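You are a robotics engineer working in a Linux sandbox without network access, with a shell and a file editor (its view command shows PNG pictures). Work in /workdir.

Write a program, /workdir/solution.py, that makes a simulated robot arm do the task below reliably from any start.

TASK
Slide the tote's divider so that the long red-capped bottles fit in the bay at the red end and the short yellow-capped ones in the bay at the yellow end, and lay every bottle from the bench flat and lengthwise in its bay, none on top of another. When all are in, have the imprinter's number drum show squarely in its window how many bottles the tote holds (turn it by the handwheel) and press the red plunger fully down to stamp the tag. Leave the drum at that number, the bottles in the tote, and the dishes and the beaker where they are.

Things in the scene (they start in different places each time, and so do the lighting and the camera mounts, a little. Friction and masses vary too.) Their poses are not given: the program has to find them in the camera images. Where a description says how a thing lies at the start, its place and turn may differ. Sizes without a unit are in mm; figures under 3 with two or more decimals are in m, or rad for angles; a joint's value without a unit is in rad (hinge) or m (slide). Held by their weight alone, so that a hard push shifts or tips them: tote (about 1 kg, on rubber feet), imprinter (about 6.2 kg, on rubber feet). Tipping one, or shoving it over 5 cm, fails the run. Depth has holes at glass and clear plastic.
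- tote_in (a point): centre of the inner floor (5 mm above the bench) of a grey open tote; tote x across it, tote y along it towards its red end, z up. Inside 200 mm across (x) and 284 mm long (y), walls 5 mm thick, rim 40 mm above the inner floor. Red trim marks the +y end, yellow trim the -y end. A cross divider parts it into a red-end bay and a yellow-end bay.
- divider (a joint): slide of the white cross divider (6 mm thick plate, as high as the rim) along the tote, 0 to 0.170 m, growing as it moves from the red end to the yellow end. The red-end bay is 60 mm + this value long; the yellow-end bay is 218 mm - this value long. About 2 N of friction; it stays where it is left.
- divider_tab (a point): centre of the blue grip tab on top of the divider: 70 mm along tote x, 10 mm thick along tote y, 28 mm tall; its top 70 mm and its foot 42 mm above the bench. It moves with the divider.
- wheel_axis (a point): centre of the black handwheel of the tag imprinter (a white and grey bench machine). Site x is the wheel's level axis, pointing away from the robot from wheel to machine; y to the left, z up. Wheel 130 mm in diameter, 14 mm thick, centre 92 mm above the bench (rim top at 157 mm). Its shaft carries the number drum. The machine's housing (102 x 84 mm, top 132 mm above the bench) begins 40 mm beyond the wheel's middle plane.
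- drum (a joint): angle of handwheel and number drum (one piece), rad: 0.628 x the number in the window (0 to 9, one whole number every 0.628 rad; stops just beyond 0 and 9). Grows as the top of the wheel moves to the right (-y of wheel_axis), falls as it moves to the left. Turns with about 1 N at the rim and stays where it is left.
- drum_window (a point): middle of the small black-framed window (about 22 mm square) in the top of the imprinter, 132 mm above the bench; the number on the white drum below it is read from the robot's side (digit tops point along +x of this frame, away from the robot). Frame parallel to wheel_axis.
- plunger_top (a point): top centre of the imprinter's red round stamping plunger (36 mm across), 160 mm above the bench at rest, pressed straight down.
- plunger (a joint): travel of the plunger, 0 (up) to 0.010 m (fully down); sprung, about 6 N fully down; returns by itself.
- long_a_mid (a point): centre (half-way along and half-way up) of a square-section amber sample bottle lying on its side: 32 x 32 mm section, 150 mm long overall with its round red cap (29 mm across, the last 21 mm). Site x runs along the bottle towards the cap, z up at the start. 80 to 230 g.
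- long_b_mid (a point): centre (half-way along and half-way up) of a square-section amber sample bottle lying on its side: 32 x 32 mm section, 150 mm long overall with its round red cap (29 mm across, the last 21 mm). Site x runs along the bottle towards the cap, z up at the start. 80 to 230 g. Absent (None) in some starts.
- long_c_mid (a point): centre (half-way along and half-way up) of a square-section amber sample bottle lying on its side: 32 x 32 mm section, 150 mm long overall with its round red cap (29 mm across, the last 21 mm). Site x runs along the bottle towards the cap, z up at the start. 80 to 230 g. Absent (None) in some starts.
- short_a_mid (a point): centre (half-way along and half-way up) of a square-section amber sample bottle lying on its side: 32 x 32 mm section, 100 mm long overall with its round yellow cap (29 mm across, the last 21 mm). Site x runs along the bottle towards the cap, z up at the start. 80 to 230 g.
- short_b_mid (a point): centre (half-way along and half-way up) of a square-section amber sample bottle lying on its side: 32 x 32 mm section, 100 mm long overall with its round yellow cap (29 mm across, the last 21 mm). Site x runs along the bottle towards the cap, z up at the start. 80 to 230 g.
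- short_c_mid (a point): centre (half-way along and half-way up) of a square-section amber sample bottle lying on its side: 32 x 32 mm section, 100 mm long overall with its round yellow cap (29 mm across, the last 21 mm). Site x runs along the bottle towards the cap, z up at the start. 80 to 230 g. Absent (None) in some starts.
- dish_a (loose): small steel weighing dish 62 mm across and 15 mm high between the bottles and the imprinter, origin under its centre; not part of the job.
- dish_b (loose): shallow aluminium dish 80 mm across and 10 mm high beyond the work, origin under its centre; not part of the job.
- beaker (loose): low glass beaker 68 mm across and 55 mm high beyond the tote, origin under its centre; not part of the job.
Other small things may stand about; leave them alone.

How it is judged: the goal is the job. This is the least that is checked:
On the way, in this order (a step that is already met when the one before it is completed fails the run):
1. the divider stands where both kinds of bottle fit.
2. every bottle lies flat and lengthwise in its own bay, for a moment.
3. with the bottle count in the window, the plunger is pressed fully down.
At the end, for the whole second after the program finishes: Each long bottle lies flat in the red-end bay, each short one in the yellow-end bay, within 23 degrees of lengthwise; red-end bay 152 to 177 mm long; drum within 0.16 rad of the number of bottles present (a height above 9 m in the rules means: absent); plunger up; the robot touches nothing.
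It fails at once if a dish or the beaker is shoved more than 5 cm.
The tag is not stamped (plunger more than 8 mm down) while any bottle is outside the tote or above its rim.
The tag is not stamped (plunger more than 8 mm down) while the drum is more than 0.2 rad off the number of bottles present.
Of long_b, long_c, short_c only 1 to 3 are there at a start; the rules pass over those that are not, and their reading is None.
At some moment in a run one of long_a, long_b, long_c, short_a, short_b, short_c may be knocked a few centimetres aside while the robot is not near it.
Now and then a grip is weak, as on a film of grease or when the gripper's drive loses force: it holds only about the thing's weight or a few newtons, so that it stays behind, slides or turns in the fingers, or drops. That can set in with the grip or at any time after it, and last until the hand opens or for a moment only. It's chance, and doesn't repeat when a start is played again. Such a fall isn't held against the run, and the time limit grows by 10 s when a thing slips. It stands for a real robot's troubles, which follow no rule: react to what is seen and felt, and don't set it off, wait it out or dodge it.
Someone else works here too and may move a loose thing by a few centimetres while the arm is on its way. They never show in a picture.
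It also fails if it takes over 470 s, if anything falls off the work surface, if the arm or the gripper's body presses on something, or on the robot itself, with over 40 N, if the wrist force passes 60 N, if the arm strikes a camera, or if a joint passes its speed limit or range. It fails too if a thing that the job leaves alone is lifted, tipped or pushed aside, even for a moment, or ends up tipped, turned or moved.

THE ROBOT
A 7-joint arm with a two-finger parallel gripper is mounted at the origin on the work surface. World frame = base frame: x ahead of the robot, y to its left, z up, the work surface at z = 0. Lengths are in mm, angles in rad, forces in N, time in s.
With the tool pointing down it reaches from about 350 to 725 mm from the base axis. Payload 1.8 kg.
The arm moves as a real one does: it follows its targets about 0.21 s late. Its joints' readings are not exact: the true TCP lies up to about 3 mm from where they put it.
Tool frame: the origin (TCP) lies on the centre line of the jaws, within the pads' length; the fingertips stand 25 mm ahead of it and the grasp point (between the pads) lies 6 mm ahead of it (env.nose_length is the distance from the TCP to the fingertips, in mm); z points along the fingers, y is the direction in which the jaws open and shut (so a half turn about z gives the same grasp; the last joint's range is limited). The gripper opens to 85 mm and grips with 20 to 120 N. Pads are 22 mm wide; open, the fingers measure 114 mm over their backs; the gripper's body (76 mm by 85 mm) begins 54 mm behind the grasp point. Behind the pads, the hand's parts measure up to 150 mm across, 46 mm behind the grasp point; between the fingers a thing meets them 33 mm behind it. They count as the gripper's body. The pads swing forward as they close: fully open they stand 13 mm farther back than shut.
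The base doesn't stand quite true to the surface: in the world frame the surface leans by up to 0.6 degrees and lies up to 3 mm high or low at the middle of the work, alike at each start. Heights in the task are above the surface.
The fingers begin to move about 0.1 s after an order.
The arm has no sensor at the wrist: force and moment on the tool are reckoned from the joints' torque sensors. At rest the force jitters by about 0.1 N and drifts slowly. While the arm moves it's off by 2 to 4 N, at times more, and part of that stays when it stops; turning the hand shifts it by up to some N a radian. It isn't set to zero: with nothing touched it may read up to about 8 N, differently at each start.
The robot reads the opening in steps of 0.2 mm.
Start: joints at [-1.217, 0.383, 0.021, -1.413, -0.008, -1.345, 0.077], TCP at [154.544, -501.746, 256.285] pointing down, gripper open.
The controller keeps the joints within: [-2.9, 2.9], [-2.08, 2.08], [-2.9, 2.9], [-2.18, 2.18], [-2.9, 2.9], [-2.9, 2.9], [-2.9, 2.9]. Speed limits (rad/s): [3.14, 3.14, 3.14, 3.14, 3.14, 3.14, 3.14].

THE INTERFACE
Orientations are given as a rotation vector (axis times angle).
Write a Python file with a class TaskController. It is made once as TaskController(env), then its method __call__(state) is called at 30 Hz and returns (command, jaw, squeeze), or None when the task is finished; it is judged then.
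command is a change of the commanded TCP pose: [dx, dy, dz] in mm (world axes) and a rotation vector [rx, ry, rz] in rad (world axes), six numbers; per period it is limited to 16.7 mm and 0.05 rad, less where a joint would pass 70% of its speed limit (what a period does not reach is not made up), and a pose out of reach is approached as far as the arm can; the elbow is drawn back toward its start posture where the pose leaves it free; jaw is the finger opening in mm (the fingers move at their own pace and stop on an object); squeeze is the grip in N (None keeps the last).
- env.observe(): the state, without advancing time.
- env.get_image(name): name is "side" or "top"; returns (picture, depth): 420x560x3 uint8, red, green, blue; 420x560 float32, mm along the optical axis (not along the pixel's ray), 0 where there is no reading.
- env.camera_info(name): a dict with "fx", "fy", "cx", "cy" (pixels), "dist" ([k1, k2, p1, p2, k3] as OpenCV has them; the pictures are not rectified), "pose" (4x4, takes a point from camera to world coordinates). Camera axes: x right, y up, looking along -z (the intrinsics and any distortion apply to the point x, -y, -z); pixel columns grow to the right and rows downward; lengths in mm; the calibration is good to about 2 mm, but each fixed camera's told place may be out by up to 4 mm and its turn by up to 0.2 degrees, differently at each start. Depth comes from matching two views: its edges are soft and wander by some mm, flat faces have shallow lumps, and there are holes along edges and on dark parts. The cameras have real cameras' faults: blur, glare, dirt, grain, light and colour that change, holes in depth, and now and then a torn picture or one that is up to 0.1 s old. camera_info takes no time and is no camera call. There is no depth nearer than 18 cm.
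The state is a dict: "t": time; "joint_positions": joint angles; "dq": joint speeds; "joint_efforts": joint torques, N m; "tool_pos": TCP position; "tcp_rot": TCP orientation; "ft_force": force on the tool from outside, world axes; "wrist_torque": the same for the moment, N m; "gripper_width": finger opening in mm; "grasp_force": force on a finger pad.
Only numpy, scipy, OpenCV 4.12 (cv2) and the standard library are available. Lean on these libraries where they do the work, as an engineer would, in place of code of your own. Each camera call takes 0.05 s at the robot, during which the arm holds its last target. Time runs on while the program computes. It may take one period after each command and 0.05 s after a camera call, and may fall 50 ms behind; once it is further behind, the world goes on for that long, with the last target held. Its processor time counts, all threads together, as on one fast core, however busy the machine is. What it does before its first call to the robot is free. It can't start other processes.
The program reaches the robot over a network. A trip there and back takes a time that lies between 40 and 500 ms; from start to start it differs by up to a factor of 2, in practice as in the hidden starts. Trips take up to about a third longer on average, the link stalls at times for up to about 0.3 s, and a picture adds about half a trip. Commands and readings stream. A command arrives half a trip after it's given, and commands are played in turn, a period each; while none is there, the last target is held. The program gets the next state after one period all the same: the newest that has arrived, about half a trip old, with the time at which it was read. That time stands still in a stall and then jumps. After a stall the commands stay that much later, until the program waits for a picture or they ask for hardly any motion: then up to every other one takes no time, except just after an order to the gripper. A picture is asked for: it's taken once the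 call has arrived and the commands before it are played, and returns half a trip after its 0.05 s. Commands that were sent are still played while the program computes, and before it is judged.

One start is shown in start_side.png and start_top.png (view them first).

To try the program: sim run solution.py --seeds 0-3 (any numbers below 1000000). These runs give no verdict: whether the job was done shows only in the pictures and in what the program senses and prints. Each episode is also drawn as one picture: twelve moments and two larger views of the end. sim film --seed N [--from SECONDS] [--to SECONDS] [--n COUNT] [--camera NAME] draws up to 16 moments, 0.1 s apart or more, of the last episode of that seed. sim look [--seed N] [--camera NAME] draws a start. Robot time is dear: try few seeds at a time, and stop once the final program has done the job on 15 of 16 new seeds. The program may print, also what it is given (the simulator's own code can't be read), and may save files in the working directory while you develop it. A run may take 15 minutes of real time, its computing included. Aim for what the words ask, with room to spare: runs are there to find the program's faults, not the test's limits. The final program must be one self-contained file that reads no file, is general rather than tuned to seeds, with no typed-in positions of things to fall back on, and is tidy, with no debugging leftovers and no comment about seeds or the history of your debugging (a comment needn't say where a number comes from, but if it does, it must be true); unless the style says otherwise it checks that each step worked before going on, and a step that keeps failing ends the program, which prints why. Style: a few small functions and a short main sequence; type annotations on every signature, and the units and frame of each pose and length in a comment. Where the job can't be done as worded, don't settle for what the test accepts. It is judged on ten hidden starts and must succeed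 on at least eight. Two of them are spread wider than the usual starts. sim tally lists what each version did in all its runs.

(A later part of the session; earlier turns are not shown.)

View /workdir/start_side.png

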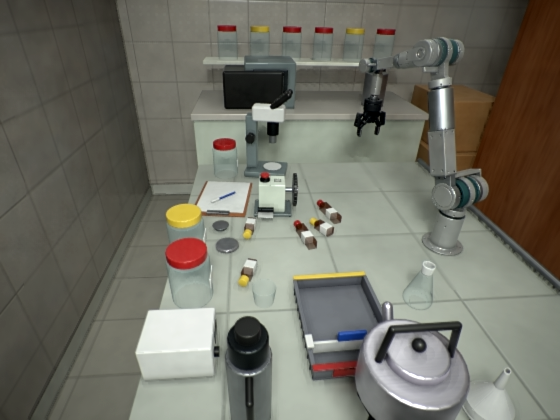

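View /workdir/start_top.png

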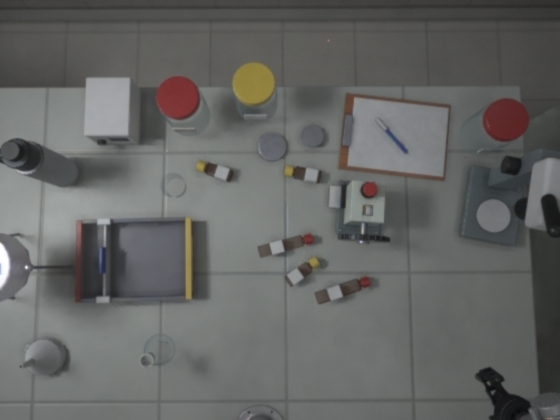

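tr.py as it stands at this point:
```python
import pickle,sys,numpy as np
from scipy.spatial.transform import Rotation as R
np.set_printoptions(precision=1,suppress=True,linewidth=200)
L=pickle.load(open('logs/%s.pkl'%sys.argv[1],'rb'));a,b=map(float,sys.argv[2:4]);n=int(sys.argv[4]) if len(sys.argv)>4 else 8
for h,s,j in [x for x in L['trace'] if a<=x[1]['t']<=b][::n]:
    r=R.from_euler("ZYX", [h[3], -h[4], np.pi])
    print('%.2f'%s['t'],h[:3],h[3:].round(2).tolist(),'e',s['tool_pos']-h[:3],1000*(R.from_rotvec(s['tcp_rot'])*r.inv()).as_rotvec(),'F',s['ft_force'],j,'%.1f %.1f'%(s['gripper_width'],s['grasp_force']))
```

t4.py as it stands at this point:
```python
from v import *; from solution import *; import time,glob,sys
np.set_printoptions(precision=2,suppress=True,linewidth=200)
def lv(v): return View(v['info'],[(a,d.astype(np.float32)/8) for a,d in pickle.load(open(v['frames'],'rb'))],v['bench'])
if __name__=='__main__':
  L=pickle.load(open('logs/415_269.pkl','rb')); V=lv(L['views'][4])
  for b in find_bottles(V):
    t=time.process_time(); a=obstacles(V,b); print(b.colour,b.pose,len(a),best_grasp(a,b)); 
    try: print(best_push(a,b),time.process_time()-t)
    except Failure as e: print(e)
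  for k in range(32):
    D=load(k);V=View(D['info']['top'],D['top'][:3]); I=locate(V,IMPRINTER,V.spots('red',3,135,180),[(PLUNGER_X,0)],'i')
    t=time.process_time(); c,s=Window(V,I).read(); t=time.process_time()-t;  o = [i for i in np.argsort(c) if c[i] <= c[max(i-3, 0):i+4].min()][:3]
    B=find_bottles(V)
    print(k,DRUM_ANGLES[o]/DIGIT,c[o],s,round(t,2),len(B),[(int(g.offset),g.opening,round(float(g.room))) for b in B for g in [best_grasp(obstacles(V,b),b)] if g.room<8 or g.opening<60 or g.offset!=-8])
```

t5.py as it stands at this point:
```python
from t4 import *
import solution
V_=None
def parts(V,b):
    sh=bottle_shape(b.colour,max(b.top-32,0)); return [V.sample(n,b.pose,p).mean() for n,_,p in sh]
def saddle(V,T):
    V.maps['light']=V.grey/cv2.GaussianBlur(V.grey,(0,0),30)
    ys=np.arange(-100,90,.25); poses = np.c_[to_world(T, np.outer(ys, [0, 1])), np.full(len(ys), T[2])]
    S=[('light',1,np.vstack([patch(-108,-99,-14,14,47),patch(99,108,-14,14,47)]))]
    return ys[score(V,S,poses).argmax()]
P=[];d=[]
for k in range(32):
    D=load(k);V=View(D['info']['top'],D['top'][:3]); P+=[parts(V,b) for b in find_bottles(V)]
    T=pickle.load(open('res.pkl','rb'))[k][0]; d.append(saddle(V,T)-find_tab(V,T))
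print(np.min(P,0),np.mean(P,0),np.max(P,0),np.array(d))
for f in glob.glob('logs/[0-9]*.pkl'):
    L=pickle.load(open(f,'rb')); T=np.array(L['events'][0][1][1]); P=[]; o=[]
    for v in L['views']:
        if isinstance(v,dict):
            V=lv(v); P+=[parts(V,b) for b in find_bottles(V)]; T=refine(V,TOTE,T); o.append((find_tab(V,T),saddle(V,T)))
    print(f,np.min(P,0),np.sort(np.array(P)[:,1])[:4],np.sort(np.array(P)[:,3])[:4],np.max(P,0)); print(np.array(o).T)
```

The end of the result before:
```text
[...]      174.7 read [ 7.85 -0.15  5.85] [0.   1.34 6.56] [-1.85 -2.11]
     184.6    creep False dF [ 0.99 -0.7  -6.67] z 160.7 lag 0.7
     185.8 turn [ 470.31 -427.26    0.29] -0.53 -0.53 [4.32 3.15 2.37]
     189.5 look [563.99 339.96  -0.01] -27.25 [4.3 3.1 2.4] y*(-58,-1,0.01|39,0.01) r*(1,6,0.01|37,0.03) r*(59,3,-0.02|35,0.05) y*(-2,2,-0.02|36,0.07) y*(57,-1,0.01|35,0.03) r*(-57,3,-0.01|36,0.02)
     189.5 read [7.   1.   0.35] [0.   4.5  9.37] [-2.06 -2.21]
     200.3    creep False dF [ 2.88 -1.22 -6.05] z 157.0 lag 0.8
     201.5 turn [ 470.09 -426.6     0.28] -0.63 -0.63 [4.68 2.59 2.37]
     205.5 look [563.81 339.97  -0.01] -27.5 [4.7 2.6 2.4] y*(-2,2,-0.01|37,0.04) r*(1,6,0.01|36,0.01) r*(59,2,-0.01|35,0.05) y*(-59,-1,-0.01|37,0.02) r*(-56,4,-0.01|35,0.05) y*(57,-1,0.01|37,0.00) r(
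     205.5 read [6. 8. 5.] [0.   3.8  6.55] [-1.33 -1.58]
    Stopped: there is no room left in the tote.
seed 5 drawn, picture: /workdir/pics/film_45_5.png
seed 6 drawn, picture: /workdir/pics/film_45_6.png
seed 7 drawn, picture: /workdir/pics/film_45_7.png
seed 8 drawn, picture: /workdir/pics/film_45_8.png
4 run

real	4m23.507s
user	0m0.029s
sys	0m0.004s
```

```bash
cd /workdir; grep -B1 -A1 "205.5 look" o1.txt | tail -2 | head -1; python3 tr.py 624_176 203.5 209 7; echo;  python3 tr.py 624_176 183.5 190 7
cat > t5.py <<'E'
from t4 import *
def parts(V,b):
    sh=bottle_shape(b.colour,max(b.top-32,0)); return np.array([V.sample(n,b.pose,p).mean() for n,_,p in sh])
L=pickle.load(open('logs/563_340.pkl','rb')); V=lv([v for v in L['views'] if isinstance(v,dict)][-1]); T=np.array(L['events'][0][1][1])
for b in find_bottles(V): print(b.colour,to_local(T,b.pose),b.pose[2],b.top,b.pitch,b.quality,parts(V,b))
for c in LENGTH:
  for s in V.spots(c,2.5,12,115):
    b=fit_bottle(V,c,s)
    if b: print('cand',b.colour,to_local(T,b.pose),round(b.pose[2],2),round(b.top),round(b.quality,2),parts(V,b))
m=V.maps; im=np.hstack([np.dstack([m['light']*100]*3),np.dstack([m['glass']*255,m['raised']*255,m['red']*500])]).clip(0,255).astype(np.uint8)
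cv2.imwrite('m.png',cv2.resize(np.hstack([im[150:290,60:230],im[150:290,620:790]]),None,fx=4,fy=4,interpolation=cv2.INTER_NEAREST))
L=pickle.load(open('logs/624_176.pkl','rb'))
for v in L['views']:
    if isinstance(v,dict) and 'imp' in v: V=lv(v); print(v['imp'],refine(V,IMPRINTER,refine(V,IMPRINTER,v['imp']+[1,2,.02])),V.spots('red',3,135,180)[0], refine(V,IMPRINTER[:1],v['imp'])[:0])
E
OMP_NUM_THREADS=1 python3 t5.py
```

View /workdir/m.png

```text
     205.5 look [563.81 339.97  -0.01] -27.5 [4.7 2.6 2.4] y*(-2,2,-0.01|37,0.04) r*(1,6,0.01|36,0.01) r*(59,2,-0.01|35,0.05) y*(-59,-1,-0.01|37,0.02) r*(-56,4,-0.01|35,0.05) y*(57,-1,0.01|37,0.00) r(1,38,-0.00|21,-0.11)
203.50 [ 400.9 -339.3  168.6] [-1.58, 0.0] e [ 0.  -0.   2.3] [-0.7 -0.9 -0.1] F [ 1.7 -2.4  0.6] 34.0 34.0 0.0
203.71 [ 400.9 -339.3  168.6] [-1.58, 0.0] e [ 0.  -0.   1.5] [-0.5 -0.8 -0.1] F [ 1.3 -2.1  0.6] 34.0 34.0 0.0
203.97 [ 400.9 -339.3  168.6] [-1.58, 0.0] e [ 0.  -0.   0.5] [-0.4 -0.5 -0.1] F [ 1.5 -2.   0.3] 0.0 34.0 0.0
204.18 [ 400.9 -339.3  168.6] [-1.58, 0.0] e [ 0.  -0.   0.1] [-0.   0.  -0.1] F [ 1.8 -2.2  0.3] 0.0 34.0 0.0
204.32 [ 400.9 -339.3  168.6] [-1.58, 0.0] e [-0.  -0.  -0.2] [ 0.2  0.4 -0.1] F [ 1.8 -2.1  0.2] 0.0 34.0 0.0
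204.64 [ 400.9 -339.3  168.6] [-1.58, 0.0] e [-0.   0.  -0.7] [ 0.8  1.2 -0.1] F [ 1.5 -2.2  0.3] 0.0 34.0 0.0
204.88 [ 400.9 -339.3  168.6] [-1.58, 0.0] e [ 0.1  0.1 -0.8] [0.7 1.  0.3] F [ 2.  -2.1 -0.8] 0.0 13.4 24.1
205.12 [ 401.  -337.1  168.6] [-1.58, 0.03] e [-0.  -2.1 -0.7] [30.4  0.   0.1] F [ 2.2 -2.4 -2.8] 0.0 13.4 23.9
205.33 [ 401.  -332.1  168.2] [-1.58, 0.1] e [-0.1 -7.1 -0.4] [100.3  -0.9   0.1] F [ 2.5 -2.6 -4.8] 0.0 13.4 23.7
205.53 [ 401.1 -328.6  167.8] [-1.58, 0.15] e [ -0.1 -10.6   0.1] [150.2  -1.6   0.1] F [ 2.6 -2.8 -6.1] 0.0 13.4 23.5
205.80 [ 401.1 -328.6  167.8] [-1.58, 0.15] e [ -0.2 -10.5   0.1] [148.8  -2.    0.2] F [ 4.3 -4.  -8.2] 0.0 13.4 23.2
206.00 [ 401.1 -326.4  167.5] [-1.58, 0.18] e [ -0.1 -10.    0.5] [142.   -1.    0.4] F [ 2.8 -5.  -8.7] 0.0 13.4 23.0
206.31 [ 401.1 -322.2  166.6] [-1.58, 0.24] e [-0.1 -8.1  1.1] [117.1  -0.2   0.7] F [  3.1  -5.9 -11.5] 0.0 13.4 22.7
206.52 [ 401.2 -318.8  165.6] [-1.58, 0.29] e [-0.2 -9.8  1.8] [141.   -1.2   0.8] F [  3.   -6.  -12.2] 0.0 13.4 22.6
206.72 [ 401.2 -316.7  165. ] [-1.58, 0.32] e [-0.2 -9.8  2.2] [142.2  -1.2   0.9] F [  3.5  -6.3 -12.5] 0.0 13.4 22.6
206.93 [ 401.2 -314.   164. ] [-1.58, 0.36] e [-0.2 -9.2  2.5] [133.8  -0.9   1.1] F [  3.8  -5.5 -11.9] 0.0 13.4 22.6
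207.23 [ 401.3 -309.4  162.1] [-1.58, 0.43] e [-0.3 -9.4  3.4] [138.2  -1.2   1.4] F [  4.9  -6.2 -13.1] 0.0 13.4 22.5
207.45 [ 401.3 -307.4  161.2] [-1.58, 0.46] e [-0.3 -9.4  3.8] [139.3  -1.5   1.6] F [  3.6  -6.9 -13. ] 0.0 13.4 22.5
207.69 [ 401.3 -304.9  159.8] [-1.58, 0.5] e [-0.4 -9.2  4.2] [136.7  -1.5   1.2] F [  4.1  -7.1 -11.9] 0.0 13.4 22.5
207.93 [ 401.4 -301.8  158. ] [-1.58, 0.55] e [-0.4 -8.5  4.7] [130.5  -3.7   0.9] F [  7.2 -10.6 -20.2] 0.0 13.4 21.6
208.15 [ 401.4 -301.8  158. ] [-1.58, 0.55] e [-0.8 -5.2  3.9] [101.2  -7.5  -3.6] F [  9.6  -9.9 -20.5] 34 13.4 22.2
208.32 [ 401.4 -301.8  158. ] [-1.58, 0.55] e [-0.8 -3.7  3.3] [77.7 -7.6 -3.7] F [  9.1  -9.9 -21. ] 34 13.4 22.3
208.63 [ 401.4 -301.8  158. ] [-1.58, 0.55] e [1.3 0.3 4.8] [11.9 -5.8  4. ] F [-0.2 -1.2 -2.9] 34 26.6 0.0
208.78 [ 401.4 -299.4  161.9] [-1.58, 0.55] e [ 2.1 -0.7 -1. ] [ 4.1 -6.2  4.9] F [ 0.8 -1.9 -2.5] 34 34.0 0.0

183.52 [ 401.  -330.8  167.9] [-1.58, 0.14] e [ -0.  -10.    0.7] [140.1  -0.4  -0.3] F [ 1.  -3.1  1.3] 0.0 13.4 24.3
183.82 [ 401.  -330.8  167.9] [-1.58, 0.14] e [ -0.1 -10.    0.7] [139.   -1.   -0.8] F [ 1.2 -2.9  2. ] 0.0 13.4 24.4
184.02 [ 401.  -328.6  167.6] [-1.58, 0.17] e [-0.1 -9.9  1.1] [137.6  -0.5  -0.5] F [ 0.8 -3.5  2.4] 0.0 13.4 24.5
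184.28 [ 401.  -323.7  166.5] [-1.58, 0.24] e [-0.1 -9.6  2. ] [133.7   0.1  -0.2] F [ 1.1 -2.1  3.3] 0.0 13.4 24.6
184.56 [ 401.  -320.9  165.8] [-1.58, 0.28] e [-0.1 -9.9  2.5] [138.6  -0.7  -0.2] F [ 0.6 -0.4  4.5] 0.0 13.4 24.8
184.75 [ 401.  -318.9  165.2] [-1.58, 0.31] e [-0.1 -9.7  2.9] [136.   -0.7  -0.7] F [ 0.5 -0.   6.6] 0.0 13.4 25.0
185.01 [ 401.1 -315.5  164. ] [-1.58, 0.36] e [-0.1 -8.4  3.3] [118.8   0.   -0.2] F [-0.9  0.7  6.5] 0.0 13.4 25.1
185.24 [ 401.1 -312.1  162.6] [-1.58, 0.41] e [-0.1 -9.2  4.1] [133.1  -0.6   0.1] F [-1.7  0.6  6. ] 0.0 13.4 25.1
185.44 [ 401.1 -310.8  162.1] [-1.58, 0.43] e [-0.2 -8.9  4.3] [129.2  -0.9  -0.2] F [-0.9  1.1  6.5] 0.0 13.4 25.2
185.72 [ 401.1 -307.6  160.5] [-1.58, 0.48] e [-0.2 -8.5  4.8] [125.   -0.6  -0.5] F [-2.   2.5  6.8] 0.0 13.4 25.4
185.95 [ 401.1 -304.4  158.7] [-1.58, 0.53] e [-0.2 -8.3  5.4] [125.9  -0.7   0.3] F [-1.5  0.7  6. ] 0.0 13.4 25.2
186.18 [ 401.1 -302.6  157.6] [-1.58, 0.56] e [-0.3 -8.1  5.8] [125.1  -3.4  -0.1] F [ 0.6 -0.1  2.4] 0.0 13.4 24.7
186.43 [ 401.1 -299.6  155.6] [-1.58, 0.61] e [-0.3 -8.   6.4] [126.2  -2.2  -0.2] F [-0.4  2.8  4.8] 0.0 13.4 25.1
186.65 [ 401.2 -297.2  153.9] [-1.58, 0.65] e [-0.3 -7.4  6.7] [121.1  -2.    0. ] F [-0.6  2.3  6.1] 0.0 13.4 25.2
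186.87 [ 401.2 -296.7  153.5] [-1.58, 0.66] e [-0.3 -5.9  6. ] [97.3 -1.8  0.3] F [-1.1  2.4  7.6] 0.0 13.4 25.3
187.07 [ 401.2 -296.7  153.5] [-1.58, 0.66] e [-0.3 -3.6  4.6] [60.5 -1.1  0.4] F [-1.9  1.4  7.7] 0.0 13.4 25.4
187.36 [ 401.2 -296.7  153.5] [-1.58, 0.66] e [-0.3 -0.6  2.7] [10.7 -0.2  0.9] F [-1.9  2.3  7.1] 0.0 13.4 25.4
187.56 [ 401.2 -296.7  153.5] [-1.58, 0.66] e [-0.3  0.   2.3] [-0.  -0.6  0.9] F [-2.2  2.8  6.3] 0.0 13.4 25.4
187.80 [ 401.2 -296.7  153.5] [-1.58, 0.66] e [-0.3  0.1  2.2] [-2.1 -0.7  0.8] F [-2.6  3.   6.3] 0.0 13.4 25.4
188.03 [ 401.2 -296.7  153.5] [-1.58, 0.66] e [-0.3  0.1  2.2] [-2.3 -0.8  0.8] F [-2.7  3.2  6.2] 0.0 13.4 25.4
188.24 [ 401.2 -296.7  153.5] [-1.58, 0.66] e [-0.3  0.1  2.2] [-2.5 -0.9  0.8] F [-2.6  3.1  6.3] 0.0 13.4 25.4
188.52 [ 401.2 -296.7  153.5] [-1.58, 0.66] e [-0.3  0.1  2.2] [-2.6 -0.9  0.9] F [-2.5  3.3  6.3] 0.0 13.4 25.4
188.72 [ 401.2 -296.7  153.5] [-1.58, 0.66] e [-0.3  0.1  2.2] [-2.7 -0.9  0.9] F [-2.4  3.2  6.2] 0.0 13.4 25.4
188.97 [ 401.2 -296.7  153.5] [-1.58, 0.66] e [-0.3  0.1  2.2] [-2.9 -0.9  0.9] F [-2.3  3.2  6. ] 0.0 13.4 25.4
189.18 [ 401.2 -296.7  153.5] [-1.58, 0.66] e [-0.3  0.1  2.2] [-3.  -0.9  0.9] F [-2.3  3.2  6. ] 0.0 13.4 25.4
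189.38 [ 401.2 -296.7  153.5] [-1.58, 0.66] e [-0.3  0.1  2.2] [-3.  -0.9  0.9] F [-2.2  3.1  6. ] 34 13.4 25.4
189.66 [ 401.2 -296.7  153.5] [-1.58, 0.66] e [-0.3  0.2  2.1] [-3.3 -0.8  1. ] F [-2.6  3.3  6.4] 34 13.4 25.5
189.88 [ 401.2 -296.7  153.5] [-1.58, 0.66] e [ 0.6  1.8 -0.7] [ 7.2 -7.6 -1.3] F [ 0.8  1.2 -1.9] 34 20.6 0.0
yellow [ -1.7  -84.69] 1.544191144463093 36.910069270176194 0.035791981928048056 1.930572598185527 [0.63 0.95 0.78 0.96 0.04]
red [ 0.54 65.02] -1.5748182377302136 36.129802613131645 0.009005068409121728 1.895938626285088 [0.45 0.97 0.73 0.96 0.05]
red [58.78 61.3 ] 1.5441111140473174 34.87661931982265 0.05110814416609159 1.8944732486333637 [0.81 0.97 0.72 0.98 0.06]
yellow [-58.08 -87.26] 1.550033852521015 37.31268117904082 0.01547427521258152 1.8848708351685854 [0.59 0.92 0.76 0.95 0.06]
red [-56.58  62.01] 1.5474794251050565 35.1702782579314 0.04955439359195547 1.8675841670315483 [0.78 0.96 0.7  0.94 0.01]
yellow [ 57.94 -86.88] 1.5681835153580705 37.07941952041503 0.0021228793061959317 1.8650680009653395 [0.72 0.94 0.72 0.96 0.06]
red [ 0.28 96.4 ] 1.5554624173106812 20.772514457355975 -0.1112981835560431 1.3513763975620479 [0.65 0.75 0.4  0.95 0.18]
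cand red [58.83 61.32] 1.54 35 1.89 [0.81 0.97 0.72 0.98 0.06]
cand red [58.78 61.3 ] 1.54 35 1.89 [0.81 0.97 0.72 0.98 0.06]
cand red [ 0.28 96.4 ] 1.56 21 1.35 [0.65 0.75 0.4  0.95 0.18]
cand red [ 0.54 65.02] -1.57 36 1.9 [0.45 0.97 0.73 0.96 0.05]
cand red [-56.58  62.01] 1.55 35 1.87 [0.78 0.96 0.7  0.94 0.01]
cand red [-56.64  62.01] 1.55 35 1.87 [0.78 0.96 0.7  0.94 0.01]
cand yellow [ 57.94 -86.88] 1.57 37 1.87 [0.72 0.94 0.72 0.96 0.06]
cand yellow [ -1.7  -84.69] 1.54 37 1.93 [0.63 0.95 0.78 0.96 0.04]
cand yellow [-58.08 -87.26] 1.55 37 1.88 [0.59 0.92 0.76 0.95 0.06]
[ 398.93 -336.59   -0.01] [ 399.   -336.97   -0.01] [ 518.69 -336.71] []
[ 398.9  -337.58   -0.  ] [ 398.91 -337.57   -0.  ] [ 518.95 -337.69] []
[ 398.94 -336.14   -0.01] [ 398.94 -336.12   -0.01] [ 516.39 -337.38] []
[ 398.85 -334.98   -0.01] [ 398.87 -334.96   -0.01] [ 516.45 -337.62] []
[ 398.41 -333.18   -0.03] [ 398.44 -333.17   -0.03] [ 516.45 -337.62] []
[ 398.93 -334.26   -0.02] [ 398.88 -334.35   -0.01] [ 516.24 -336.81] []
```

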